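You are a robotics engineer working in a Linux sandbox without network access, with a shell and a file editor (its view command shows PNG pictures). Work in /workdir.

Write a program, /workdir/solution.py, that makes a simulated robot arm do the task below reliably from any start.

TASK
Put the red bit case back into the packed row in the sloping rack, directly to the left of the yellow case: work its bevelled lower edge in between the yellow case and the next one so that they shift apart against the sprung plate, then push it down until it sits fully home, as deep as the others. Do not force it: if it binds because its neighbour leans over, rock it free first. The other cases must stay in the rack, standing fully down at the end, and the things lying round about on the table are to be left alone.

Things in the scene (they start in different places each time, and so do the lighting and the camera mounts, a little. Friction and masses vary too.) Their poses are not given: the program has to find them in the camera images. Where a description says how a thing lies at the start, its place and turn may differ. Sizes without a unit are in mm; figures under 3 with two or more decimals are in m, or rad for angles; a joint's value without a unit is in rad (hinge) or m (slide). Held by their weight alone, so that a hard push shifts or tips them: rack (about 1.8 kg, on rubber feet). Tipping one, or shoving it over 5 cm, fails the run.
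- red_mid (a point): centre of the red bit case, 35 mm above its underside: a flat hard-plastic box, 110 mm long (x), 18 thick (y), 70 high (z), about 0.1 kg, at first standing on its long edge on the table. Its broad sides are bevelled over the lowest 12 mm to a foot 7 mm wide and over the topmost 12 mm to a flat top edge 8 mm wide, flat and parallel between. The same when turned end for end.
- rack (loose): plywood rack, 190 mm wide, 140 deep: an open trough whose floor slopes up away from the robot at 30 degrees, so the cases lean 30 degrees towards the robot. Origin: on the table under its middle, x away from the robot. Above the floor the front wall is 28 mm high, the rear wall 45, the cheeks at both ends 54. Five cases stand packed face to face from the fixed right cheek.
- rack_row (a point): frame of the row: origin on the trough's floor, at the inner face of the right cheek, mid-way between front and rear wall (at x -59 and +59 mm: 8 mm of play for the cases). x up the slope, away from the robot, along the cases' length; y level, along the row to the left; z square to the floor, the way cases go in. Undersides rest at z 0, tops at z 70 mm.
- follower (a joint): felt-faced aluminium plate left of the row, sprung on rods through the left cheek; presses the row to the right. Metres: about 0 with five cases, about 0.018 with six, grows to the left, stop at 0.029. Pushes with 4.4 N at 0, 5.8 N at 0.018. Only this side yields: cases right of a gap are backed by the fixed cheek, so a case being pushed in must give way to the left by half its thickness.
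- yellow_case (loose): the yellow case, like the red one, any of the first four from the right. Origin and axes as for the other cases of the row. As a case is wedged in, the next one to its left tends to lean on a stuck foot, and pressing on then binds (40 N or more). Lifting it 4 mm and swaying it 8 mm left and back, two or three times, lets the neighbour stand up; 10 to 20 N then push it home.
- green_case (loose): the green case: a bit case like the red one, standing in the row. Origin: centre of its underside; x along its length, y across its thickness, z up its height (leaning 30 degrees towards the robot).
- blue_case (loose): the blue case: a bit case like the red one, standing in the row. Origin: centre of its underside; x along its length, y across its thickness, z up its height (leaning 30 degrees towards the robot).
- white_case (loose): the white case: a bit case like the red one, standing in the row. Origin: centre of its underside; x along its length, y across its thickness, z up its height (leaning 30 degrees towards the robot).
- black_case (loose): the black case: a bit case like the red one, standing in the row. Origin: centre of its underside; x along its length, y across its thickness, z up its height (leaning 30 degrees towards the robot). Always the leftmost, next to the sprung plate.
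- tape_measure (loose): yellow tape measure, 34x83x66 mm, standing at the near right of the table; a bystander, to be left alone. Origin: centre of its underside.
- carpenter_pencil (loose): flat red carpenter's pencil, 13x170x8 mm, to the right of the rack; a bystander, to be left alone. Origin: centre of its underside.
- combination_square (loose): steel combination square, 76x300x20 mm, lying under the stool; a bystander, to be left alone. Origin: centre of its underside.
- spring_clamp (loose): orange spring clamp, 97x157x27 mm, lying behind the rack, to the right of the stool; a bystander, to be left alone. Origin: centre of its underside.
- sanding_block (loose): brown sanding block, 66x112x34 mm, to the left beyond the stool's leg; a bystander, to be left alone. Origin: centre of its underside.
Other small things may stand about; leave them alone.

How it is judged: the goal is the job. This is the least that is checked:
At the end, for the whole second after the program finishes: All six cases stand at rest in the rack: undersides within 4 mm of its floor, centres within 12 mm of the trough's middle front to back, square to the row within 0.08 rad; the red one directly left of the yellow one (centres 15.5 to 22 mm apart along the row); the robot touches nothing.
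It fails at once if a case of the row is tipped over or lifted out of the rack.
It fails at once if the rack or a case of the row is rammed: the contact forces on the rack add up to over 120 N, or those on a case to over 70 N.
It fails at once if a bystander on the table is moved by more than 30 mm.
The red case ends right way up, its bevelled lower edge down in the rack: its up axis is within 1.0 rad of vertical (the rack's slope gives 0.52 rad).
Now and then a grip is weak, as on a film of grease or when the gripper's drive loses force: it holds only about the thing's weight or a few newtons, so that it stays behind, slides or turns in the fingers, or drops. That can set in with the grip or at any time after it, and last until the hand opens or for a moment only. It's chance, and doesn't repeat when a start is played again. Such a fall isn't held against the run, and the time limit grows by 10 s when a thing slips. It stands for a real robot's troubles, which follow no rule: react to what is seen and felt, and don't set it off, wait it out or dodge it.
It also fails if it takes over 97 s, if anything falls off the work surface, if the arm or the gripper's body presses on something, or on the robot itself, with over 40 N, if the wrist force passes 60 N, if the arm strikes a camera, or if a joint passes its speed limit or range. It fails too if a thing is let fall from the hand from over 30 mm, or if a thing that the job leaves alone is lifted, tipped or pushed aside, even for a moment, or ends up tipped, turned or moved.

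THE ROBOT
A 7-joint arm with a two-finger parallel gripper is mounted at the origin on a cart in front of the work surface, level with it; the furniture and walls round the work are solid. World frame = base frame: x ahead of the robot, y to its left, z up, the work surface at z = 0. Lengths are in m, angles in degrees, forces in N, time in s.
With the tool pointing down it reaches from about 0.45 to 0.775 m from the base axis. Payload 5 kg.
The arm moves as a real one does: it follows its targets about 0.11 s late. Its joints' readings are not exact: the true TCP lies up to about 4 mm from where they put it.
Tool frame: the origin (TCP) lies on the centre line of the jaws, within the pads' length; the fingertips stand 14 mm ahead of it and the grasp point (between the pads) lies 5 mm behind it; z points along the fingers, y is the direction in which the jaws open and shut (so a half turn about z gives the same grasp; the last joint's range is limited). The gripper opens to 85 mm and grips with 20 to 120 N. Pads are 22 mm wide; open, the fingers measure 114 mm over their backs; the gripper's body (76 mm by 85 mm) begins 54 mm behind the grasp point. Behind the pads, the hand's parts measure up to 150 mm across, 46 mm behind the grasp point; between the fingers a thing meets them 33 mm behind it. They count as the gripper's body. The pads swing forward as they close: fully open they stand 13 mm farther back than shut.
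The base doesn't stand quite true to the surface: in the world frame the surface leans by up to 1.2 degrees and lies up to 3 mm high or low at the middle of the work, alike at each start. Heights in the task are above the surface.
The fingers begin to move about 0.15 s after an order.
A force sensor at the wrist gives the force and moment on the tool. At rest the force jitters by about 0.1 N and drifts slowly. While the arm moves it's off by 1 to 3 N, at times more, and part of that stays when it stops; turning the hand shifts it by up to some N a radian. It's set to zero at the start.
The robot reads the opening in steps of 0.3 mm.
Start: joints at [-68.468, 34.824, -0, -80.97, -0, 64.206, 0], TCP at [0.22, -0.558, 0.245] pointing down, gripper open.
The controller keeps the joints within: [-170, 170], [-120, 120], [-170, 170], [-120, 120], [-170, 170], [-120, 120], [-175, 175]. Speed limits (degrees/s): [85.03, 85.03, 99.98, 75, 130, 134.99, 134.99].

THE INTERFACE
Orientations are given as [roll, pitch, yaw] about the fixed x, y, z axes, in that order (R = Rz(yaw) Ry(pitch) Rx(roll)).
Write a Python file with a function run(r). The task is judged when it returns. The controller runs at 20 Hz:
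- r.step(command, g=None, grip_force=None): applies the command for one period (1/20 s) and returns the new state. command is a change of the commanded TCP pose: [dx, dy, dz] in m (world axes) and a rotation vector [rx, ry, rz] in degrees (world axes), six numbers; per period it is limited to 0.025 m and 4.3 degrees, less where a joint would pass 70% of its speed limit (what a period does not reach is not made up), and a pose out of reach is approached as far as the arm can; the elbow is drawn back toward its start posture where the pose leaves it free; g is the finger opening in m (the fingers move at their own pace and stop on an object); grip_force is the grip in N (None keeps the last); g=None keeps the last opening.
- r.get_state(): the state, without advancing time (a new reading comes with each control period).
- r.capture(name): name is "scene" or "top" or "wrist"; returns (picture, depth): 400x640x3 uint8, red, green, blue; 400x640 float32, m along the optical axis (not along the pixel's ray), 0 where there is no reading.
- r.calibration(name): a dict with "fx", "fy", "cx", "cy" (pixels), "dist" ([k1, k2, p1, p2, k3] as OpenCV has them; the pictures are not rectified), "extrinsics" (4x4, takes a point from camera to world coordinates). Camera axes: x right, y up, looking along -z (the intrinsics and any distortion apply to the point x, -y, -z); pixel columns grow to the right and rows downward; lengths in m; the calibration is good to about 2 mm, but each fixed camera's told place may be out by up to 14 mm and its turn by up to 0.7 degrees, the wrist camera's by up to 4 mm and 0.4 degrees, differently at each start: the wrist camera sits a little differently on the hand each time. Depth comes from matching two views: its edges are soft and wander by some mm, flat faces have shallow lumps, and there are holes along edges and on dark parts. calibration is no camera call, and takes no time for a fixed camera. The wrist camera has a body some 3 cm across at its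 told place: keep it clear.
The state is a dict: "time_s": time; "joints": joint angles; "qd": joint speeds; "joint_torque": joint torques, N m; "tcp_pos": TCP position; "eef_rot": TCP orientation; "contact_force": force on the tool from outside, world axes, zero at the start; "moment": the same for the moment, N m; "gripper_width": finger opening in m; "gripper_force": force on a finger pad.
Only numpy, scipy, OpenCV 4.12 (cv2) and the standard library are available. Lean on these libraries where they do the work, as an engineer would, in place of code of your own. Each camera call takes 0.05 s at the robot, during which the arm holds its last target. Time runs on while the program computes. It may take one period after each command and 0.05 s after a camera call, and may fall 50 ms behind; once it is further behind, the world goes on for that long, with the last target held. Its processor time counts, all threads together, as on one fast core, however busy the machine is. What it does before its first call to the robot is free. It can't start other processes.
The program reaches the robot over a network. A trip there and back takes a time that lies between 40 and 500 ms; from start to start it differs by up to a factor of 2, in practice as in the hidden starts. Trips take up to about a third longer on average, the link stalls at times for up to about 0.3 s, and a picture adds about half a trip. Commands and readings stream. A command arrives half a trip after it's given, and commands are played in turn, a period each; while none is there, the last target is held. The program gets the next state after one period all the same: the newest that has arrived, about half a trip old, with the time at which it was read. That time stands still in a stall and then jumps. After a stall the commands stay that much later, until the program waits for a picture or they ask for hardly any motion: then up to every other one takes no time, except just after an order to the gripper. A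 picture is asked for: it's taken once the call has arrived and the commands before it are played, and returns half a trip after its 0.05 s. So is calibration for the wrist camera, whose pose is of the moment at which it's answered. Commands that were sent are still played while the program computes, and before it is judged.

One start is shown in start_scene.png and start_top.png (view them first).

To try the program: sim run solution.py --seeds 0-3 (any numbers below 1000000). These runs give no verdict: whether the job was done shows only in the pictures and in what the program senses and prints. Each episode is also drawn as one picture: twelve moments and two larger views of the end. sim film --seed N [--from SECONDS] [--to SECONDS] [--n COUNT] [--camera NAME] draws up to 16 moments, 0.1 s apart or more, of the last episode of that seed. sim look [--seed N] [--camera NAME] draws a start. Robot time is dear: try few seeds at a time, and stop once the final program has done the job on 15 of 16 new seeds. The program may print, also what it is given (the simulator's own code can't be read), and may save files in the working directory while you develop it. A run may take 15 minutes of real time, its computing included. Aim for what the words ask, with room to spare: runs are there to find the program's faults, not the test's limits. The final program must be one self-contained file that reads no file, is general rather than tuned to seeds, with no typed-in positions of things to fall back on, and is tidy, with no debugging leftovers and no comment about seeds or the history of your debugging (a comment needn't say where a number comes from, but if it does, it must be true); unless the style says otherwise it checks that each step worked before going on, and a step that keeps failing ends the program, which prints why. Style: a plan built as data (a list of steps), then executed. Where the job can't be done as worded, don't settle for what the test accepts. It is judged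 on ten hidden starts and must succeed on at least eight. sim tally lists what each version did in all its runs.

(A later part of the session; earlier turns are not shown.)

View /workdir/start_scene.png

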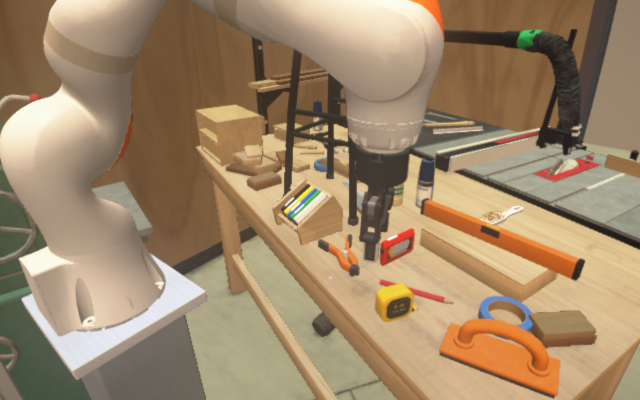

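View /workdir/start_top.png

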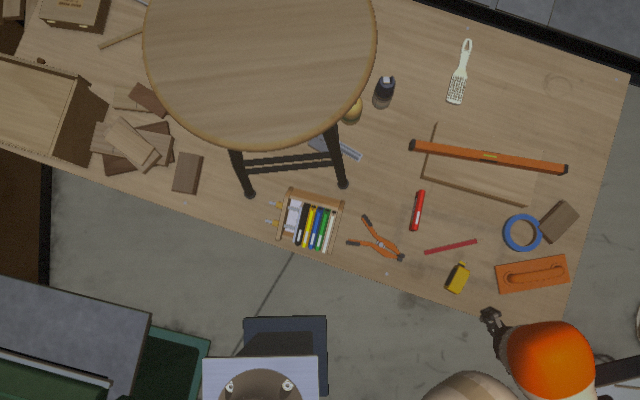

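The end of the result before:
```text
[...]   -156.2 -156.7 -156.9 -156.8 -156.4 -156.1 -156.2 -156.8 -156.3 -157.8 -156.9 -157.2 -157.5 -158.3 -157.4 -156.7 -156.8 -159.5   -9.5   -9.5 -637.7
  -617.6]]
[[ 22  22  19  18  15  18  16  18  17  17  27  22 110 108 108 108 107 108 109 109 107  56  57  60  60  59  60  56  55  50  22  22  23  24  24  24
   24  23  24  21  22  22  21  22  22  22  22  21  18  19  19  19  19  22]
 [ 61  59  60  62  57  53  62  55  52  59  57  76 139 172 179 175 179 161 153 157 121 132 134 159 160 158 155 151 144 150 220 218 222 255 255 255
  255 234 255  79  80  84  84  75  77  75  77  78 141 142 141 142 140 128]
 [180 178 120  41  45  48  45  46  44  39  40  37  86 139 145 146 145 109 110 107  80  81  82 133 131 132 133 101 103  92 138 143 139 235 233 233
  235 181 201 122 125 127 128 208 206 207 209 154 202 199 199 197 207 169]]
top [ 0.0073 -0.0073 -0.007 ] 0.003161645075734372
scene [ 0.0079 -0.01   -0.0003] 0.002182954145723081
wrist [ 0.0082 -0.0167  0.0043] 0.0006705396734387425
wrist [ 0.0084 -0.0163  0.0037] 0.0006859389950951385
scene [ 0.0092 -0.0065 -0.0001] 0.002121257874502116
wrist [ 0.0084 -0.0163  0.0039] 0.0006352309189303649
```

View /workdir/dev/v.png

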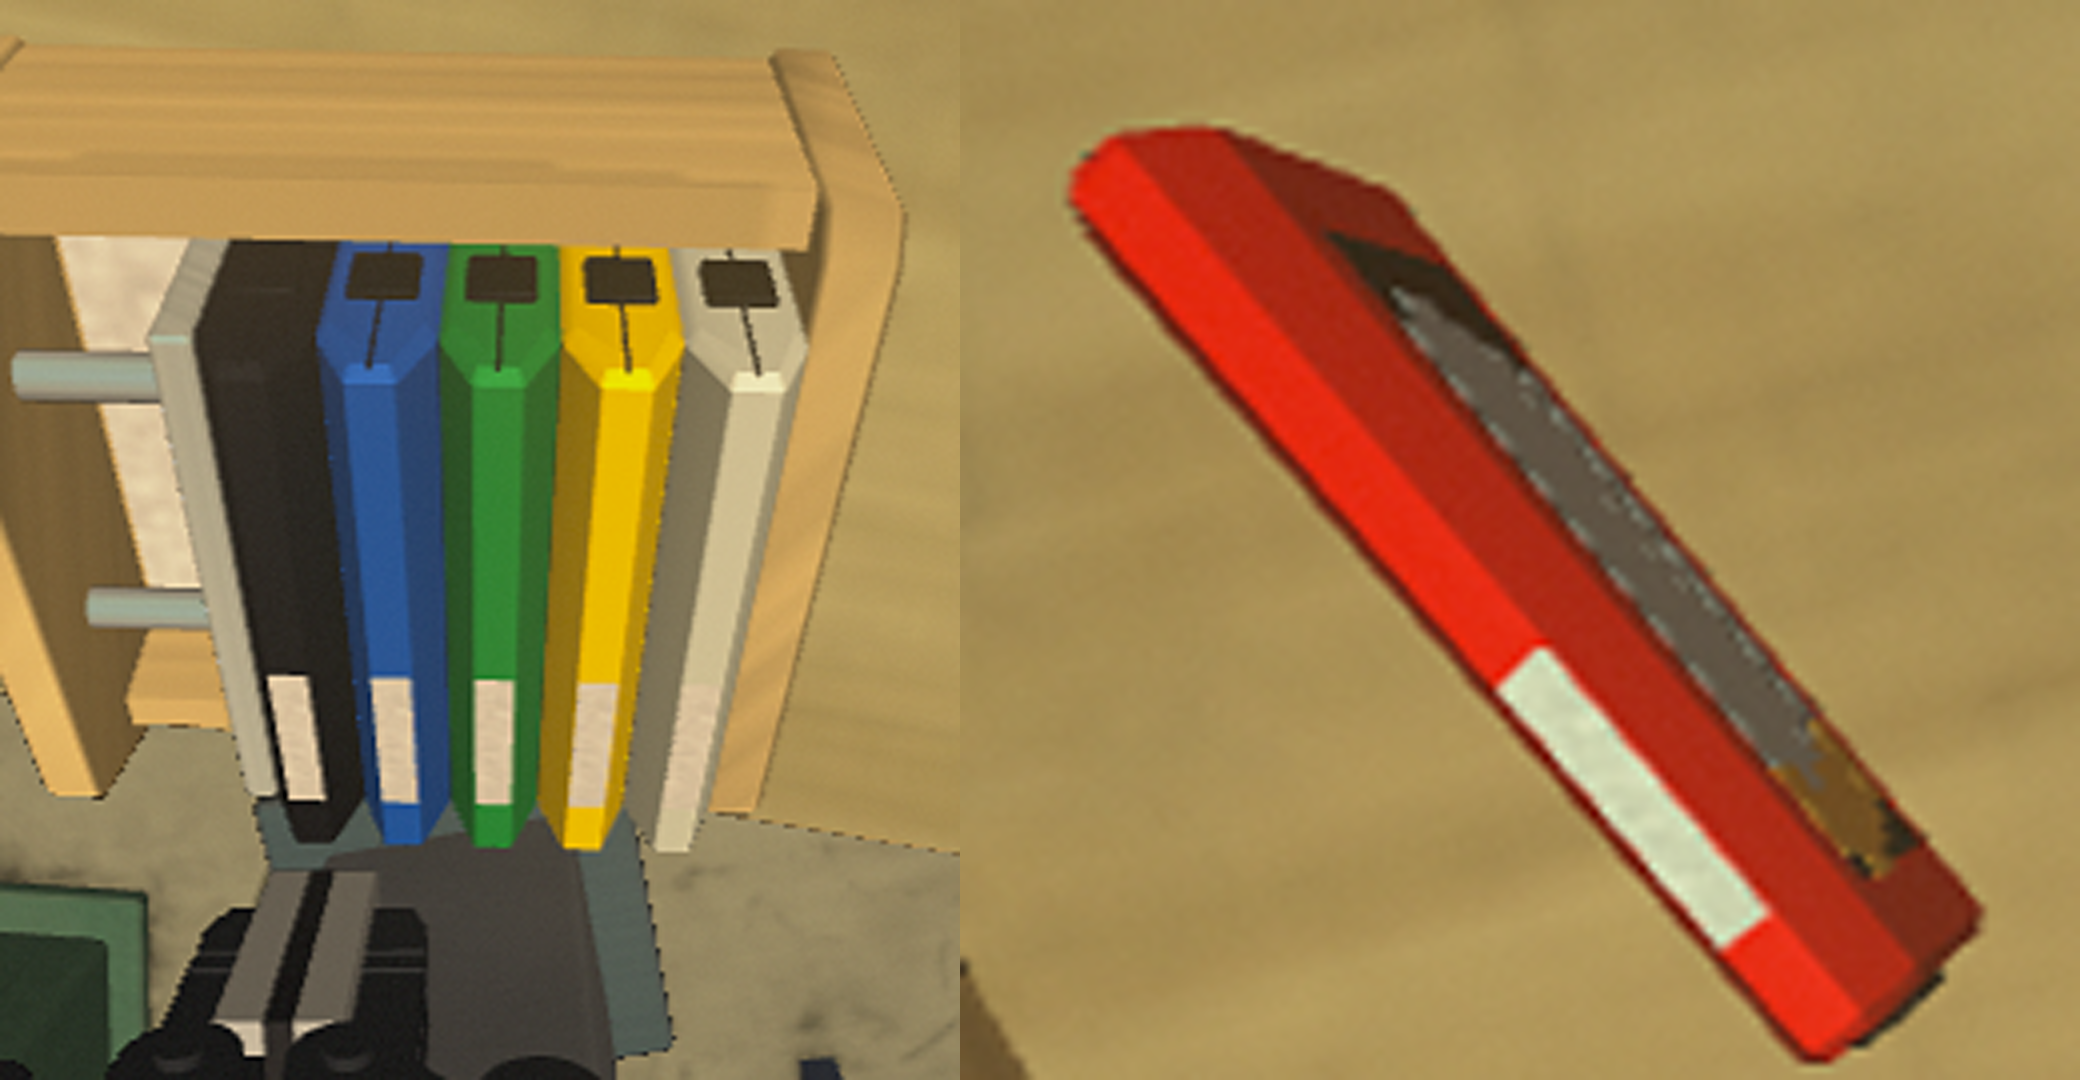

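```bash
cd /workdir; cat > dev/p1.py <<'E'
"""Put the red bit case back into the sloping rack, directly left of the yellow case.

Poses are 4x4 matrices in the world frame; lengths are in m, angles in degrees.
A case's frame: origin under its middle, x along its length, y across it, z up.
"""
from dataclasses import dataclass
from typing import Callable

import cv2
import numpy as np
from scipy.optimize import least_squares
from scipy.spatial import ConvexHull, cKDTree
from scipy.spatial.transform import Rotation

MM = 0.001
PERIOD = 0.05

# The cases and the rack.
LENGTH, THICK, HEIGHT, BEVEL = 110 * MM, 18 * MM, 70 * MM, 12 * MM
CHAMFER = 3 * MM
SLOPE = 30.0
TROUGH_HALF, REAR_WALL_TOP = 59 * MM, 45 * MM

# The arm.
SHOULDER, UPPER_ARM, FOREARM, HAND = 0.36, 0.42, 0.40, 0.2855
JOINT_RANGE = np.array([170, 120, 170, 120, 170, 120, 175.0])
JOINT_SPEED = np.array([85, 85, 100, 75, 130, 135, 135.0])
FINGERTIP, PAD_HALF = 14 * MM, 11 * MM
# Spheres (x, y, z, radius) in the tool frame round the half-open hand, camera and wrist.
HAND_SPHERES = MM * np.array([
    [0, 28, 0, 16], [0, -28, 0, 16], [0, 36, -25, 22], [0, -36, -25, 22],
    [0, 48, -55, 25], [0, -48, -55, 25], [0, 0, -85, 48], [0, 0, -125, 45],
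    [78, 19, -129, 25], [0, 0, -170, 55], [0, 0, -220, 68], [0, 0, -285, 90]])


class StepFailed(Exception):
    """A step did not do what it should; the message says why."""


# ---------------------------------------------------------------- geometry

def shift(x=0.0, y=0.0, z=0.0):
    pose = np.eye(4)
    pose[:3, 3] = x, y, z
    return pose


def turn(axes, *angles):
    """Successive turns about the moving axes, named in capitals."""
    pose = np.eye(4)
    pose[:3, :3] = Rotation.from_euler(axes, np.squeeze(angles), degrees=True).as_matrix()
    return pose


def twist(vector):
    """The pose given by a shift and a rotation vector in radians."""
    pose = shift(*vector[:3])
    pose[:3, :3] = cv2.Rodrigues(np.asarray(vector[3:], float))[0]
    return pose


def inverse(pose):
    return np.linalg.inv(pose)


def apply(pose, points):
    return points @ pose[:3, :3].T + pose[:3, 3]


def rotation_vector(start, end):
    return Rotation.from_matrix(end[:3, :3] @ start[:3, :3].T).as_rotvec(degrees=True)


def separation(a, b):
    """Distance and angle between two poses."""
    return np.linalg.norm(a[:3, 3] - b[:3, 3]), np.linalg.norm(rotation_vector(a, b))


def between(start, end, share):
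    pose = shift(*(start[:3, 3] + share * (end[:3, 3] - start[:3, 3])))
    part = Rotation.from_rotvec(share * rotation_vector(start, end), degrees=True)
    pose[:3, :3] = part.as_matrix() @ start[:3, :3]
    return pose


def heading(vector):
    return np.degrees(np.arctan2(vector[1], vector[0]))


def long_axis(points):
    return np.linalg.svd(points - points.mean(0), full_matrices=False)[2][0]


def arm_frames(q):
    """Shoulder, elbow and tool poses for the joint angles."""
    shoulder = shift(z=SHOULDER) @ turn("ZYZ", *q[:3])
    elbow = shoulder @ shift(z=UPPER_ARM) @ turn("Y", -q[3])
    wrist = elbow @ shift(z=FOREARM) @ turn("ZYZ", q[4], q[5], q[6] + 180)
    return shoulder, elbow, wrist @ shift(z=HAND)


def joints_for(tool):
    """Joint angles with the elbow upright; None if the pose is out of reach."""
    wrist = (tool @ shift(z=-HAND))[:3, 3]
    out, up = np.hypot(*wrist[:2]), wrist[2] - SHOULDER
    cosine = (out**2 + up**2 - UPPER_ARM**2 - FOREARM**2) / (2 * UPPER_ARM * FOREARM)
    if abs(cosine) > 1:
        return None
    bend = np.arccos(cosine)
    lean = np.arctan2(out, up) - np.arctan2(FOREARM * np.sin(bend), UPPER_ARM + FOREARM * cosine)
    swing, lean, bend = heading(wrist), np.degrees(lean), np.degrees(bend)
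    rest = turn("ZY", swing, lean + bend).T @ tool @ turn("Z", 180)
    return np.r_[swing, lean, 0, -bend, Rotation.from_matrix(rest[:3, :3]).as_euler("ZYZ", degrees=True)]


def comfortable(q):
    """Whether the joints keep off their stops and off the elbow's and wrist's singularities."""
    margin = np.array([10, 10, 10, 2.5, 10, 5, 14])
    return q is not None and (abs(q) < JOINT_RANGE - margin).all() and q[3] < -25 and q[5] > 15


# ---------------------------------------------------------------- vision

def case_corners():
    profile = [(3.5 * MM, 0, CHAMFER), (4.9 * MM, CHAMFER, 0), (THICK / 2, BEVEL, 0),
               (THICK / 2, HEIGHT - BEVEL, 0), (5.25 * MM, HEIGHT - CHAMFER, 0), (4 * MM, HEIGHT, CHAMFER)]
    return np.array([(end * (LENGTH / 2 - cut), side * y, z)
                     for y, z, cut in profile for end in (-1, 1) for side in (-1, 1)])


CORNERS = case_corners()
FACES = np.unique(ConvexHull(CORNERS).equations.round(6), axis=0)
# Hue range (OpenCV's, 0 to 180) and least saturation.
COLOURS = {"red": (172, 7, 140), "yellow": (17, 33, 185), "green": (45, 85, 90), "blue": (98, 122, 100)}


def outside_case(pose, points):
    """How far the points lie outside a case at the pose (negative: inside)."""
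    return (apply(inverse(pose), points) @ FACES[:, :3].T + FACES[:, 3]).max(-1)


class View:
    """A rectified colour and depth picture with its points in the world."""

    def __init__(self, picture, depth, lens, pose):
        self.matrix = np.array([[lens["fx"], 0, lens["cx"]], [0, lens["fy"], lens["cy"]], [0, 0, 1]])
        maps = cv2.initUndistortRectifyMap(self.matrix, np.asarray(lens["dist"]), None, self.matrix,
                                           depth.shape[::-1], cv2.CV_32FC1)
        self.rgb = cv2.remap(picture, *maps, cv2.INTER_LINEAR)
        self.hsv = cv2.cvtColor(self.rgb, cv2.COLOR_RGB2HSV)
        self.depth = cv2.remap(depth, *maps, cv2.INTER_NEAREST)
        self.valid = self.depth > 0
        self.pose = pose @ turn("X", 180)
        pixels = np.dstack(np.meshgrid(np.arange(depth.shape[1]), np.arange(depth.shape[0])))
        self.points = self.pose[:3, 3] + self.rays(pixels) * self.depth[..., None]

    def rays(self, pixels):
        flat = (pixels - self.matrix[:2, 2]) / self.matrix.diagonal()[:2]
        return flat @ self.pose[:3, :2].T + self.pose[:3, 2]

    def project(self, points):
        seen = apply(inverse(self.pose), points) @ self.matrix.T
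        return seen[:, :2] / seen[:, 2:]

    def onto_plane(self, pixels, frame, height):
        """Where the pixels' rays meet the frame's plane z = height, in that frame."""
        eye = apply(inverse(frame), self.pose[:3, 3])
        rays = self.rays(pixels) @ frame[:3, :3]
        return eye + rays * ((height - eye[2]) / rays[:, 2:])

    def colour(self, name):
        low, high, saturation = COLOURS[name]
        hue = self.hsv[..., 0].astype(int)
        return ((hue - low) % 180 <= (high - low) % 180) & (self.hsv[..., 1] > saturation) & (self.hsv[..., 2] > 35)

    def blobs(self, mask, least):
        """The mask's patches with enough depth readings, the largest first."""
        joined = cv2.dilate(mask.astype(np.uint8), np.ones((3, 3), np.uint8))
        _, labels, stats, _ = cv2.connectedComponentsWithStats(joined)
        order = 1 + np.argsort(-stats[1:, cv2.CC_STAT_AREA])[:12]
        patches = [(labels == k) & mask for k in order]
        return [patch for patch in patches if (patch & self.valid).sum() >= least]

    def within_reach(self):
        distance = np.hypot(self.points[..., 0], self.points[..., 1])
        return self.valid & (distance > 0.35) & (distance < 0.85) & (abs(self.points[..., 2]) < 0.2)


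def thin(points, count):
    return points[::max(1, len(points) // count)]


def fit_table(view):
    """A frame whose plane z = 0 is the work surface."""
    points = thin(view.points[view.within_reach() & (abs(view.points[..., 2]) < 0.03)], 3000)
    if len(points) < 300:
        raise StepFailed("the work surface is not in view")
    terms = np.c_[points[:, :2], np.ones(len(points))]
    along, across, level = least_squares(lambda c: terms @ c - points[:, 2], [0, 0, np.median(points[:, 2])],
                                         loss="cauchy", f_scale=1.5 * MM).x
    return twist([0, 0, level, across, -along, 0])


def fit_case(view, mask, guess, free):
    """Fit the case's shape to a patch's depth and outline; `free` indexes the twist that may vary.

    Returns the pose and the share of the measurements that it explains."""
    body = cv2.erode(mask.astype(np.uint8), np.ones((5, 5), np.uint8)).astype(bool) & view.valid
    if body.sum() < 30:
        raise StepFailed("too little of the red case is in view")
    points = thin(view.points[body], 400)
    rim = np.vstack(cv2.findContours(mask.astype(np.uint8), cv2.RETR_EXTERNAL, cv2.CHAIN_APPROX_NONE)[0])[:, 0]
    rim = rim[(beyond_hull(rim, rim) > -1) & (rim > 2).all(1) & (rim < np.array(mask.shape[::-1]) - 3).all(1)]
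    rim = thin(rim, 200)
    pixel = np.median(view.depth[body]) / view.matrix[0, 0]
    middle = shift(z=HEIGHT / 2)

    def placed(values):
        vector = np.zeros(6)
        vector[free] = values
        return guess @ middle @ twist(vector) @ inverse(middle)

    def misfit(values):
        pose = placed(values)
        outline = (beyond_hull(view.project(apply(pose, CORNERS)), rim) + 0.5) * pixel
        return np.r_[outside_case(pose, points), 2 * outline, values * 0.01] / MM

    values = np.zeros(len(free))
    scale = np.array([1, 1, 1, 20, 20, 20])[free] * MM
    for loss in ("soft_l1", "cauchy"):
        values = least_squares(misfit, values, loss=loss, x_scale=scale, max_nfev=25, ftol=1e-4).x
    return placed(values), np.mean(abs(misfit(values)) < 2.5)


def beyond_hull(corners, pixels):
    """How far the pixels lie outside the convex hull of the corners."""
    edges = ConvexHull(corners).equations
    return (pixels @ edges[:, :2].T + edges[:, 2]).max(1)


def red_patch(view, table):
    """The red case's pixels: the red patch that is thicker than the pencil and no longer than a case."""
    for patch in view.blobs(view.colour("red") & (view.within_reach() | ~view.valid), 40):
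        points = apply(inverse(table), view.points[patch & view.valid])
        span = np.ptp(np.percentile(points[:, :2] @ long_axis(points[:, :2]), [1, 99]))
        if np.percentile(points[:, 2], 80) > 13 * MM and 0.5 * LENGTH < span < 1.25 * LENGTH:
            return patch
    raise StepFailed("the red case is not in view")


def standing_pose(view, patch, table):
    """Rough pose of a case that stands on the table."""
    points = apply(inverse(table), view.points[patch & view.valid])
    points = points[points[:, 2] > np.percentile(points[:, 2], 90) - 20 * MM]
    yaw = turn("Z", heading(long_axis(points[:, :2])))
    middle = np.percentile(apply(yaw.T, points), [2, 98], axis=0).mean(0)
    return table @ yaw @ shift(*middle[:2])


def rough_slot(view, table):
    """Rough pose of the red case once home: x up the slope, left of the yellow case."""
    raised = view.within_reach() & (apply(inverse(table), view.points)[..., 2] > 0.055)
    green = view.blobs(view.colour("green") & raised, 40)
    if not green:
        raise StepFailed("the row of cases is not in view")
    green = view.points[green[0]]
    near = np.linalg.norm(view.points - green.mean(0), axis=-1) < 0.09
    yellow = view.blobs(view.colour("yellow") & raised & near, 30)
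    if not yellow:
        raise StepFailed("the yellow case is not in view")
    yellow = view.points[yellow[0]]
    axis = long_axis(np.vstack([yellow - yellow.mean(0), green - green.mean(0)])[:, :2])
    frame = table @ turn("ZY", heading(axis * np.sign(axis @ yellow.mean(0)[:2])), -SLOPE)
    local = apply(inverse(frame), yellow)
    return frame @ shift(np.percentile(local[:, 0], [2, 98]).mean(), np.median(local[:, 1]) + THICK,
                         np.percentile(local[:, 2], 80) - HEIGHT)


def fit_slot(view, slot, table):
    """Refine the slot's pose from a close view of the yellow case and the rear wall."""
    for _ in range(3):
        local = apply(inverse(slot), view.points)
        near = (abs(local - [0, -THICK, HEIGHT]) < [0.09, 0.05, 0.04]).all(-1) | ~view.valid
        patches = view.blobs(view.colour("yellow") & near, 400)
        if not patches:
            raise StepFailed("the yellow case is not in view")
        yellow = local[patches[0] & view.valid]
        ends = np.percentile(yellow[:, 0], [2, 98])
        top = np.percentile(yellow[abs(yellow[:, 0] - ends.mean()) < 0.04, 2], 85)
        # The yellow case's left outline is the bottom of the groove between it and its neighbour.
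        rows = np.flatnonzero(patches[0].any(1))
        edge = view.onto_plane(np.c_[patches[0][rows].argmax(1) - 0.5, rows], slot, top - BEVEL)
        edge = edge[(edge[:, 0] > ends[0] + 8 * MM) & (edge[:, 0] < ends[1] - 10 * MM)]
        if len(edge) < 30:
            raise StepFailed("the groove beside the yellow case is not in view")
        dx, dy, x, y = cv2.fitLine((edge[:, :2] / MM).astype(np.float32), cv2.DIST_HUBER, 0.3, 0.01, 0.001).ravel()
        groove = apply(inverse(table) @ slot, np.array([[0, 0, 0], [1, dy / dx, 0]]))
        middle = ends[1] - LENGTH / 2
        origin = apply(inverse(table) @ slot, np.array([middle, y * MM + (middle - x * MM) * dy / dx, top - HEIGHT]))
        slot = table @ shift(*origin) @ turn("ZY", heading(groove[1] - groove[0]), -SLOPE) @ shift(y=THICK / 2)
    return slot
E
cd dev; cat > a3.py <<'E'
from p1 import *
import pickle,time
np.set_printoptions(precision=4,suppress=True,linewidth=150)
sh,log=pickle.load(open('e1.pkl','rb'))
def P(T): return np.r_[T[:3,3]*1000,Rotation.from_matrix(T[:3,:3]).as_euler('xyz',degrees=True)].round(2)
V=[]
for n,(im,dp),c,s in sh:
    t=time.time();V.append(View(im,dp,c,c['extrinsics']))
    T=shift(*s['tcp_pos'])@turn('ZYX',*s['eef_rot'][::-1])
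    if n=='wrist': print(time.time()-t,P(inverse(T)@c['extrinsics']),P(inverse(T)@arm_frames(s['joints'])[2]),joints_for(T))
for v in (V[0],V[2],V[3],V[5]):
    t=time.time();tb=fit_table(v);print('table',P(tb),time.time()-t)
    p=red_patch(v,tb);g=standing_pose(v,p,tb);print('rough',P(g),time.time()-t)
    if v is not V[0]:
        f,q=fit_case(v,p,g,[0,1,5]);print('fit',P(f),q,time.time()-t)
        f,q=fit_case(v,p,g,[0,1,2,3,4,5]);print('fit6',P(f),q,time.time()-t)
s0=rough_slot(V[0],fit_table(V[0]));print(P(s0))
for v in (V[3],V[5]):
    t=time.time();s=fit_slot(v,s0,tb);print(P(s),time.time()-t)
    L=apply(inverse(s),v.points);m=v.valid&(abs(L[...,1]-3*MM)<.04)&(abs(L[...,0])<.1)&(L[...,2]>-0.02)
    im=np.zeros((800,1600,3),np.uint8)
    for p,c in zip(L[m],v.rgb[m]): cv2.circle(im,(int(800+p[0]*8000),int(700-p[2]*8000)),1,tuple(int(k) for k in c[::-1]),-1)
    for x in range(-90,100,10): cv2.line(im,(800+8*x,0),(800+8*x,800),(90,90,90));cv2.putText(im,str(x),(800+8*x,790),0,.5,(255,255,255))
    for z in range(0,90,10): cv2.line(im,(0,700-8*z),(1600,700-8*z),(90,90,90))
    cv2.imwrite('v.png',im)
E
python3 a3.py
```

View /workdir/dev/v.png

```text
0.026453018188476562 [  77.77   18.78 -128.94  162.1    -0.04   90.05] [ 0.   0.   0.1 -0.   0.   0. ] [-36.866   32.0734   0.     -93.0986   0.0054  54.8315  -1.8752]
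0.027339458465576172 [  77.77   18.76 -128.92  162.1    -0.04   90.05] [ 0.   0.   0.1 -0.   0.   0. ] [ -13.8251   19.1046    0.     -109.9011    0.2      47.9979   -2.9586]
0.022276639938354492 [  77.74   18.76 -128.89  162.09   -0.04   90.05] [ 0.   0.   0.1 -0.   0.   0. ] [ -13.5258   25.0405    0.     -110.4792    0.198    41.4802   -2.6755]
table [  0.     0.   -11.43  -0.4   -0.3    0.  ] 0.016402244567871094
rough [ 535.91 -301.59   -6.55    0.42    0.27 -176.83] 0.03485870361328125
table [ 0.    0.   -5.13 -0.97 -0.5   0.  ] 0.014713764190673828
rough [ 541.91 -318.19    5.02    1.01    0.44 -176.22] 0.030016660690307617
fit [ 541.5  -317.11    5.      1.      0.45 -177.03] 0.9879518072289156 0.05333662033081055
fit6 [ 541.62 -316.17    4.48    0.01    0.6  -177.06] 0.9910044977511244 0.08397269248962402
table [ 0.    0.   -5.73 -0.95 -0.52  0.  ] 0.014265060424804688
rough [ 536.5  -317.43    4.4     0.97    0.47 -177.12] 0.0318303108215332
fit [ 541.37 -317.77    4.45    0.97    0.48 -177.26] 0.9677996422182469 0.05162787437438965
fit6 [ 540.92 -320.92    4.32    3.68    0.1  -177.31] 0.9786476868327402 0.0849299430847168
table [ 0.    0.   -5.54 -0.96 -0.52  0.  ] 0.01401376724243164
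rough [ 532.48 -316.57    4.54    0.98    0.47 -177.02] 0.02804255485534668
fit [ 541.63 -317.74    4.64    0.98    0.46 -176.9 ] 0.9822485207100592 0.05243539810180664
fit6 [ 541.95 -321.32    4.67    4.12    0.63 -176.89] 0.9882352941176471 0.08952617645263672
[ 511.11 -126.37   35.39   -0.39  -30.37  -11.5 ]
[ 513.94 -140.71   44.76   -0.96  -30.7   -11.82] 0.07241940498352051
[ 513.96 -140.78   45.     -0.96  -30.7   -11.8 ] 0.07213711738586426
```

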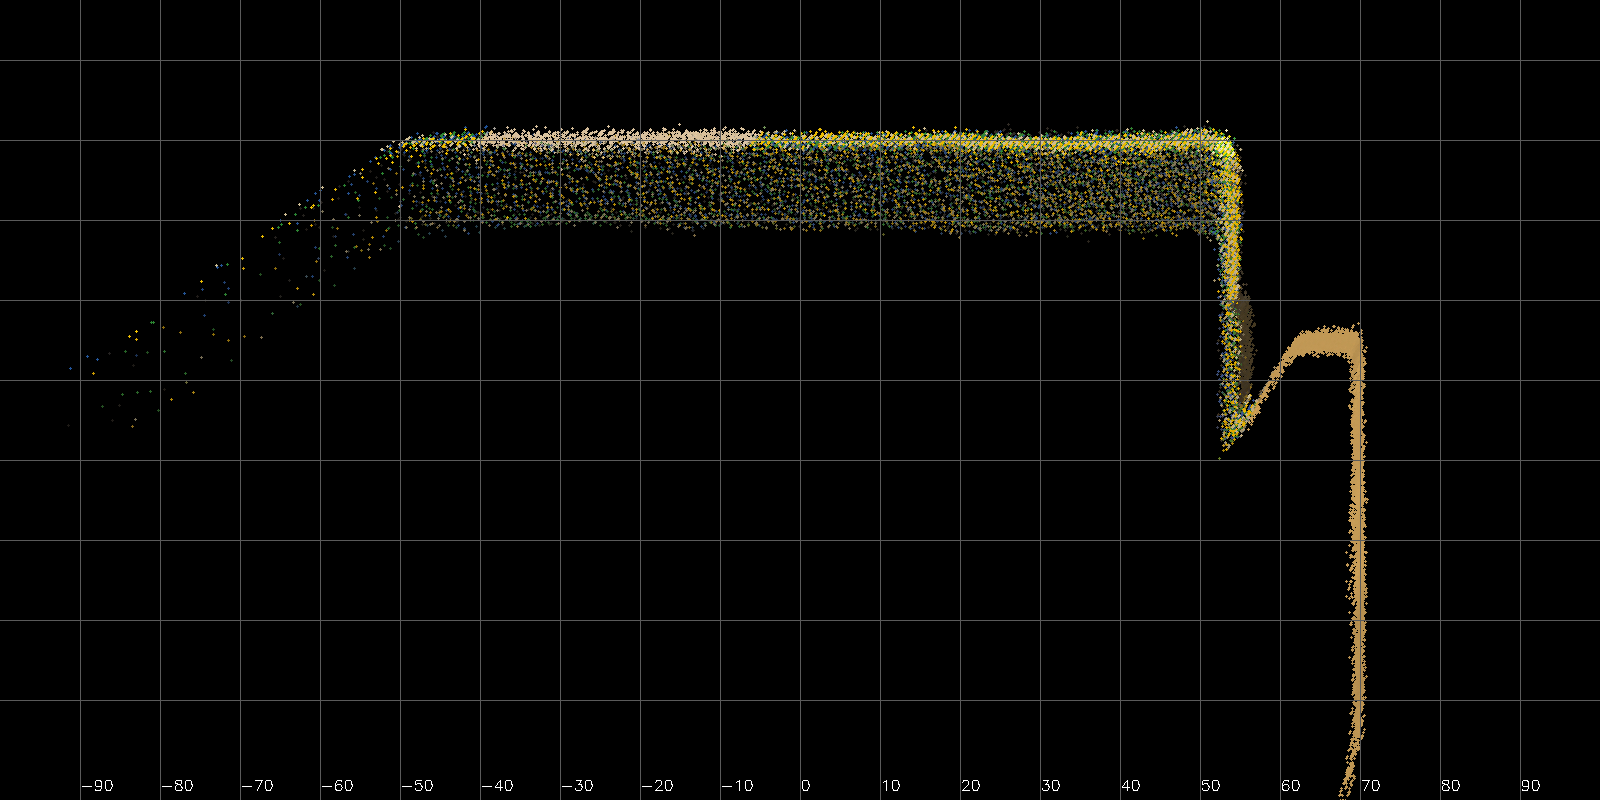

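```bash
cd /workdir; python3 - <<'E'
s=open('dev/p1.py').read()
s=s.replace('''TROUGH_HALF, REAR_WALL_TOP = 59 * MM, 45 * MM
''','''REAR_WALL_OUTSIDE, REAR_WALL_TOP = 67 * MM, 45 * MM
''')
s=s.replace('''@ shift(y=THICK / 2)
    return slot
''','''@ shift(y=THICK / 2)
    # The rear wall's outer face gives the middle of the trough.
    local = apply(inverse(slot), view.points[view.valid])
    wall = local[(abs(local - [REAR_WALL_OUTSIDE + 4 * MM, -THICK / 2, REAR_WALL_TOP - 12 * MM])
                  < [9 * MM, 12 * MM, 8 * MM]).all(1)]
    if len(wall) < 40:
        raise StepFailed("the rack's rear wall is not in view")
    return slot @ shift(x=np.median(wall[:, 0]) - REAR_WALL_OUTSIDE)
''')
open('dev/p1.py','w').write(s)
E
cat > dev/p2.py <<'E'


def obstacles_in(view, table, case, joints):
    """Points of everything that stands up from the table, bar the red case and the arm."""
    points = view.points[::2, ::2][view.valid[::2, ::2]]
    points = points[(apply(inverse(table), points)[:, 2] > 20 * MM) & (np.hypot(*points[:, :2].T) < 1.0)]
    points = points[(outside_case(case, points) > 15 * MM) & (np.hypot(*points[:, :2].T) > 0.3)]
    spheres = arm_spheres(joints)
    gaps = np.linalg.norm(points[:, None] - spheres[:, :3], axis=-1) - spheres[:, 3]
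    return points[gaps.min(1) > 60 * MM]


# ---------------------------------------------------------------- motion

def arm_spheres(q):
    _, elbow, tool = arm_frames(q)
    forearm = apply(elbow, np.outer([0, 0.1, 0.2, 0.3], [0, 0, 1]))
    return np.vstack([np.c_[apply(tool, HAND_SPHERES[:, :3]), HAND_SPHERES[:, 3]], np.c_[forearm, [0.085] * 4]])


def clearance(obstacles, route):
    """The arm's least distance from the obstacles along a route of joint angles."""
    samples = [route[0]] + [q for a, b in zip(route, route[1:]) for q in np.linspace(a, b, 7)[1:]]
    spheres = np.vstack([arm_spheres(q) for q in samples])
    return (obstacles.query(spheres[:, :3], distance_upper_bound=0.15)[0] - spheres[:, 3]).min()


def ease(count):
    """Shares of a move, period by period, with a gentle start and stop."""
    ramp = np.minimum(np.arange(1, count + 1), np.arange(count, 0, -1)).clip(max=6)
    return np.cumsum(ramp) / ramp.sum()


class Arm:
    """The robot, driven by absolute tool poses."""

    def __init__(self, robot):
        self.robot = robot
        self.lenses = {name: robot.calibration(name) for name in ("top", "wrist")}
        self.state = robot.get_state()
        self.target = self.pose
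        self.camera_mount = inverse(self.pose) @ self.lenses["wrist"]["extrinsics"]
        self.force_zero = np.zeros(3)

    @property
    def pose(self):
        return shift(*self.state["tcp_pos"]) @ turn("ZYX", *self.state["eef_rot"][::-1])

    @property
    def force(self):
        return self.state["contact_force"] - self.force_zero

    @property
    def opening(self):
        return self.state["gripper_width"]

    def send(self, target, opening=None, grip=None):
        change = np.r_[target[:3, 3] - self.target[:3, 3], rotation_vector(self.target, target)]
        self.state = self.robot.step(change, opening, grip)
        self.target = target

    def hold(self, seconds):
        for _ in range(round(seconds / PERIOD)):
            self.send(self.target)

    def settle(self):
        """Wait until the readings show the arm at its target."""
        for _ in range(30):
            distance, angle = separation(self.pose, self.target)
            if distance < 0.4 * MM and angle < 0.15:
                return True
            self.send(self.target)
        return False

    def tare(self):
        readings = []
        for _ in range(4):
            self.send(self.target)
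            readings.append(self.state["contact_force"])
        self.force_zero = np.mean(readings, axis=0)

    def line(self, goal, speed=0.12):
        start = self.target
        distance, angle = separation(start, goal)
        for share in ease(int(max(distance / speed, angle / 30) / PERIOD) + 5):
            self.send(between(start, goal, share))

    def travel(self, *goals):
        """Free moves in joint space, which keep the last joint within its range."""
        for goal in goals:
            start, end = joints_for(self.target), joints_for(goal)
            seconds = max((abs(end - start) / JOINT_SPEED).max() / 0.5, separation(self.target, goal)[0] / 0.3)
            for share in ease(int(seconds / PERIOD) + 6):
                self.send(arm_frames(start + share * (end - start))[2])
        if not self.settle():
            # The controller does not make up what it has clipped from a command.
            self.target = self.pose
            self.line(goals[-1])
            if not self.settle():
                raise StepFailed("the arm does not reach its target")

    def fingers(self, opening, grip=None):
        """Open or shut the fingers and wait until they stand still."""
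        before, widths = self.opening, []
        for count in range(50):
            self.send(self.target, opening, grip)
            widths.append((self.state["time_s"], self.opening))
            earlier = [width for time, width in widths if time < widths[-1][0] - 0.14]
            started = abs(self.opening - before) > MM or count > 22
            if abs(self.opening - opening) < MM or started and earlier and abs(self.opening - earlier[-1]) < 0.4 * MM:
                return

    def look(self, camera="wrist"):
        picture, depth = self.robot.capture(camera)
        self.state = self.robot.get_state()
        lens = self.lenses[camera]
        return View(picture, depth, lens, self.pose @ self.camera_mount if camera == "wrist" else lens["extrinsics"])


# ---------------------------------------------------------------- the job

GRIP_FORCE = 80.0
GRIP_DEPTH = 15 * MM
APPROACH_OPENING = 44 * MM
CARRY_HEIGHT = 0.225
HOVER = HEIGHT + 15 * MM


def grasp_on_case(tilt):
    return shift(z=HEIGHT - GRIP_DEPTH) @ turn("YX", tilt, 180)


def at_height(pose, height):
    return shift(z=height - pose[2, 3]) @ pose


def wedge_path(height):
    return shift(y=np.interp(height, [46 * MM, 66.5 * MM], [0.5 * MM, -THICK / 2]), z=height)


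def run(r):
    arm = Arm(r)
    view = arm.look("top")
    table = fit_table(view)
    case = standing_pose(view, red_patch(view, table), table)
    slot = rough_slot(view, table)
    obs = obstacles_in(view, table, case, arm.state["joints"])
    az = heading(case[:3, 3]); rad = np.clip(np.hypot(*case[:2, 3]) - 0.05, 0.48, 0.6)
    arm.send(arm.target, APPROACH_OPENING)
    arm.travel(turn("Z", az) @ shift(rad, 0, CARRY_HEIGHT) @ turn("X", 180))
    view = arm.look()
    table = fit_table(view)
    patch = red_patch(view, table)
    c2, q = fit_case(view, patch, standing_pose(view, patch, table), [0, 1, 5])
    off = c2[:3, 3] - case[:3, 3]; case = c2
    slot = shift(*off) @ slot
    tree = cKDTree(np.vstack([obs + off, obstacles_in(view, table, case, arm.state["joints"])]))
    best = None
    for flip in (0, 180):
        for tilt in (30, 25, 20, 15):
            g = case @ turn("Z", flip) @ grasp_on_case(tilt)
            poses = [arm.target, at_height(g, CARRY_HEIGHT), g, at_height(g, CARRY_HEIGHT), slot @ shift(z=HOVER) @ grasp_on_case(tilt), slot @ shift(z=0.03) @ grasp_on_case(tilt)]
            qs = [joints_for(p) for p in poses]
            ok = all(comfortable(q) for q in qs)
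            cl = clearance(tree, qs[:5]) if all(q is not None for q in qs) else -1
            print(flip, tilt, ok, round(cl * 1000), qs[2], qs[4])
            if ok and (best is None or cl > best[0]): best = cl, g, tilt
    cl, g, tilt = best
    assert cl > 0.005
    arm.travel(at_height(g, CARRY_HEIGHT), shift(z=0.04) @ g)
    arm.look()
    arm.line(g, 0.08); arm.settle()
    arm.fingers(0, GRIP_FORCE)
    arm.line(at_height(g, CARRY_HEIGHT), 0.2)
    arm.travel(slot @ shift(y=0.009, z=HOVER + 0.01) @ grasp_on_case(tilt))
    view = arm.look()
    guess = arm.pose @ inverse(grasp_on_case(tilt))
    mask = view.blobs(view.colour("red"), 100)[0]
    held, q = fit_case(view, mask, guess, [0, 1, 2, 4])
    print("held", P(inverse(guess) @ held), q, P(inverse(guess) @ fit_case(view, mask, guess, [0, 1, 2, 3, 4, 5])[0]))
    s2 = fit_slot(view, slot, table)
    print("slot", P(slot), P(s2)); slot = s2
    grip = inverse(held) @ arm.pose
    r.note('slot', slot); r.note('grip', grip)
    arm.line(slot @ wedge_path(0.074) @ grip); arm.settle(); arm.tare()
    arm.look()
    up = slot[:3, 2]
    for h in np.arange(0.074, 0.037, -0.0004):
        p = slot @ wedge_path(h) @ grip
        n = 0
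        while (arm.pose[:3, 3] - p[:3, 3]) @ up > 0.002 and arm.force @ up < 25 and n < 30:
            arm.hold(PERIOD); n += 1
        if arm.force @ up > 25 or n == 30: break
        arm.send(p)
    arm.hold(1)
    arm.look()
    arm.look("top")
E
cat > dev/rec.py <<'E'


import pickle as _pk, os as _os, traceback as _tb, time as _tm
np.set_printoptions(precision=2,suppress=True,linewidth=150)
def P(T): return np.r_[T[:3,3]*1000,Rotation.from_matrix(T[:3,:3]).as_euler('xyz',degrees=True)].round(2)
class _Rec:
    def __init__(s,r): s.r=r; s.log=[]; s.shots=[]; s.notes=[]; s.cal={}; s.p=np.array(r.get_state()['tcp_pos'],float)
    def step(s,c,g=None,f=None):
        st=s.r.step(c,g,f); s.p=s.p+c[:3]; s.log.append((s.p,st)); return st
    def get_state(s): return s.r.get_state()
    def calibration(s,n): s.cal[n]=s.r.calibration(n); return s.cal[n]
    def capture(s,n):
        x=s.r.capture(n); s.shots.append((n,x,s.r.get_state())); return x
    def note(s,k,v): s.notes.append((k,v,len(s.log)))
_run=run
def run(r):
    global REC
    REC=R=_Rec(r)
    try: _run(R)
    except Exception: print(_tb.format_exc())
    key='%06d'%(int(abs(R.cal['top']['extrinsics'][0][3])*1e9)%1000000)
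    print('rec',key)
    _pk.dump((R.log,R.shots,R.notes,R.cal),open('/workdir/dev/rec/%s.pkl'%key,'wb'))
E
mkdir -p dev/rec; cat dev/p1.py dev/p2.py dev/rec.py > dev/t.py; sim run dev/t.py --seeds 2
```

```text
seed 2: ran (3.72 s, 0.17 s of it while the program computed)
  peaks (forces smoothed over 0.04 s; joint_speed as a share of its limit): {'wrist_N': 2.23, 'joint_speed': 0.27}
  printed:
    0 30 False -23 [ -39.1    41.38    0.   -116.95 -135.5    11.91  -30.74] [ -27.1    27.24    0.   -107.68   -0.47   44.16    1.2 ]
    0 25 False -11 [ -39.84   40.99    0.   -113.7   -90.8     6.83  -76.06] [ -27.05   24.89    0.   -111.9    -0.67   37.3     1.41]
    0 20 False -3 [ -40.55   41.15    0.   -110.13  -33.85    9.78 -133.53] [ -27.     22.82    0.   -116.05   -0.98   30.21    1.73]
    0 15 False -3 [ -41.21   41.82    0.   -106.27  -14.44   16.67 -153.36] [ -26.95   21.1     0.   -120.11   -1.5    22.88    2.27]
    180 30 True -4 [-45.32  64.38   0.   -61.07   4.13  83.06   7.86] [ -27.1    27.24    0.   -107.68   -0.47   44.16    1.2 ]
    180 25 True -4 [-45.01  60.7    0.   -67.05   3.59  75.79   8.08] [ -27.05   24.89    0.   -111.9    -0.67   37.3     1.41]
    180 20 True -3 [-44.67  57.29   0.   -72.74   3.01  68.56   8.46] [ -27.     22.82    0.   -116.05   -0.98   30.21    1.73]
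    180 15 False -3 [-44.29  54.15   0.   -78.18   2.33  61.31   9.01] [ -26.95   21.1     0.   -120.11   -1.5    22.88    2.27]
    Traceback (most recent call last):
      File "/workdir/dev/t.py", line 523, in run
        try: _run(R)
             ~~~~^^^
      File "/workdir/dev/t.py", line 476, in run
        assert cl > 0.005
               ^^^^^^^^^^
    AssertionError
    
    rec 837371
seed 2 drawn, picture: /workdir/pics/film_3_2.png
1 run
```

```bash
cd /workdir/dev; cat > ld.py <<'E'
import pickle,sys,os
import numpy as np
src=open('/workdir/solution.py').read() if os.path.exists('/workdir/solution.py') else open('p1.py').read()+open('p2.py').read()
exec(src)
np.set_printoptions(precision=2,suppress=True,linewidth=170)
def P(T): return np.r_[T[:3,3]*1000,Rotation.from_matrix(T[:3,:3]).as_euler('xyz',degrees=True)].round(2)
def TP(s): return shift(*s['tcp_pos'])@turn('ZYX',*s['eef_rot'][::-1])
def load(key):
    log,shots,notes,cal=pickle.load(open(f'/workdir/dev/rec/{key}.pkl','rb'))
    mount=inverse(TP(log[0][1]))@cal['wrist']['extrinsics']
    V=[]
    for n,(im,dp),s in shots:
        v=View(im,dp,cal[n],TP(s)@mount if n=='wrist' else cal[n]['extrinsics']); v.s=s; v.n=n; V.append(v)
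    return log,V,notes
E
cat > a4.py <<'E'
from ld import *
log,V,notes=load('837371')
tb=fit_table(V[1]);p=red_patch(V[1],tb);c=standing_pose(V[1],p,tb);print(P(c))
for v in V:
    o=obstacles_in(v,tb,c,v.s['joints']);t=cKDTree(o)
    g=c@turn('Z',180)@grasp_on_case(25)
    for pose in (g,at_height(g,.225),TP(V[1].s)):
        S=arm_spheres(joints_for(pose));d,i=t.query(S[:,:3]);k=(d-S[:,3]).argmin();print(len(o),k,(d-S[:,3])[k]*1000,o[i[k]]*1000)
cv2.imwrite('v.png',np.vstack([v.rgb[...,::-1] for v in V]))
E
python3 a4.py
```

```text
[ 415.13 -391.6     4.45    0.41    1.22  125.29]
15666 1 0.9440786633108551 [ 435.97 -378.93   43.04]
15666 1 117.75955424883342 [ 492.58 -290.38  136.25]
15666 1 110.25387698841229 [ 482.69 -285.16  132.95]
8812 5 39.526193818541685 [ 492.06 -321.27  104.85]
8812 0 101.21435402192597 [ 333.49 -306.97  205.14]
8812 0 63.12150989823567 [ 333.49 -306.97  205.14]
```

```bash
cd /workdir; python3 - <<'E'
s=open('dev/p2.py').read()
a=s.index('    points = view.points[::2'); b=s.index('# ---------------------------------------------------------------- motion')
s=s[:a]+'''    points, valid = view.points[::2, ::2], view.valid[::2, ::2]
    distance = np.hypot(points[..., 0], points[..., 1])
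    raised = valid & (apply(inverse(table), points)[..., 2] > 20 * MM) & (distance > 0.3) & (distance < 1.0)
    spheres = arm_spheres(joints)
    known = np.zeros(raised.shape, np.uint8)
    known[raised] = (((cdist(points[raised], spheres[:, :3]) - spheres[:, 3]).min(1) < 40 * MM)
                     | (outside_case(case, points[raised]) < 10 * MM))
    # Depth is smeared for some pixels round every outline.
    return points[raised & (cv2.dilate(known, np.ones((7, 7), np.uint8)) == 0)]


'''+s[b:]
open('dev/p2.py','w').write(s)
s=open('dev/p1.py').read()
s=s.replace("from scipy.spatial.transform","from scipy.spatial.distance import cdist\nfrom scipy.spatial.transform")
open('dev/p1.py','w').write(s)
E
cd dev; python3 a4.py; cd ..; cat dev/p1.py dev/p2.py dev/rec.py > dev/t.py; sim run dev/t.py --seeds 2
```

```text
[ 415.13 -391.6     4.45    0.41    1.22  125.29]
15629 4 45.86737160197198 [ 347.29 -481.76   75.25]
15629 1 117.75955424883342 [ 492.58 -290.38  136.25]
15629 1 110.25387698841229 [ 482.69 -285.16  132.95]
8785 5 39.526193818541685 [ 492.06 -321.27  104.85]
8785 1 108.88754599443034 [ 484.72 -314.53  125.73]
8785 1 104.91902211369751 [ 474.9  -290.32  131.83]
seed 2: ran (20.78 s, 0.22 s of it while the program computed)
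  peaks (forces smoothed over 0.04 s; joint_speed as a share of its limit): {'wrist_N': 15.35, 'joint_speed': 0.5}
  printed:
    0 30 False 17 [ -39.1    41.39    0.   -116.93 -135.39   11.92  -30.79] [ -27.11   27.25    0.   -107.66   -0.47   44.17    1.19]
    0 25 False 19 [ -39.84   41.      0.   -113.69  -90.77    6.85  -76.03] [ -27.06   24.9     0.   -111.89   -0.67   37.3     1.4 ]
    0 20 False 21 [ -40.55   41.16    0.   -110.12  -33.93    9.78 -133.4 ] [ -27.01   22.83    0.   -116.04   -0.98   30.22    1.72]
    0 15 False 23 [ -41.21   41.83    0.   -106.26  -14.48   16.68 -153.27] [ -26.96   21.11    0.   -120.1    -1.49   22.88    2.25]
    180 30 True 41 [-45.34  64.38   0.   -61.06   4.15  83.06   7.89] [ -27.11   27.25    0.   -107.66   -0.47   44.17    1.19]
    180 25 True 40 [-45.03  60.7    0.   -67.04   3.61  75.79   8.11] [ -27.06   24.9     0.   -111.89   -0.67   37.3     1.4 ]
    180 20 True 38 [-44.68  57.29   0.   -72.73   3.02  68.55   8.48] [ -27.01   22.83    0.   -116.04   -0.98   30.22    1.72]
    180 15 False 36 [-44.31  54.15   0.   -78.17   2.35  61.3    9.04] [ -26.96   21.11    0.   -120.1    -1.49   22.88    2.25]
    held [-0.25  0.41  2.1   0.    0.31  0.  ] 0.9378378378378378 [ 0.04  1.73  1.81  1.18 -0.16 -0.57]
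    slot [ 489.88 -254.57   45.4    -0.37  -30.92  -27.77] [ 487.84 -254.79   47.41   -1.1   -30.92  -26.49]
    rec 837371
seed 2 drawn, picture: /workdir/pics/film_4_2.png
1 run
```

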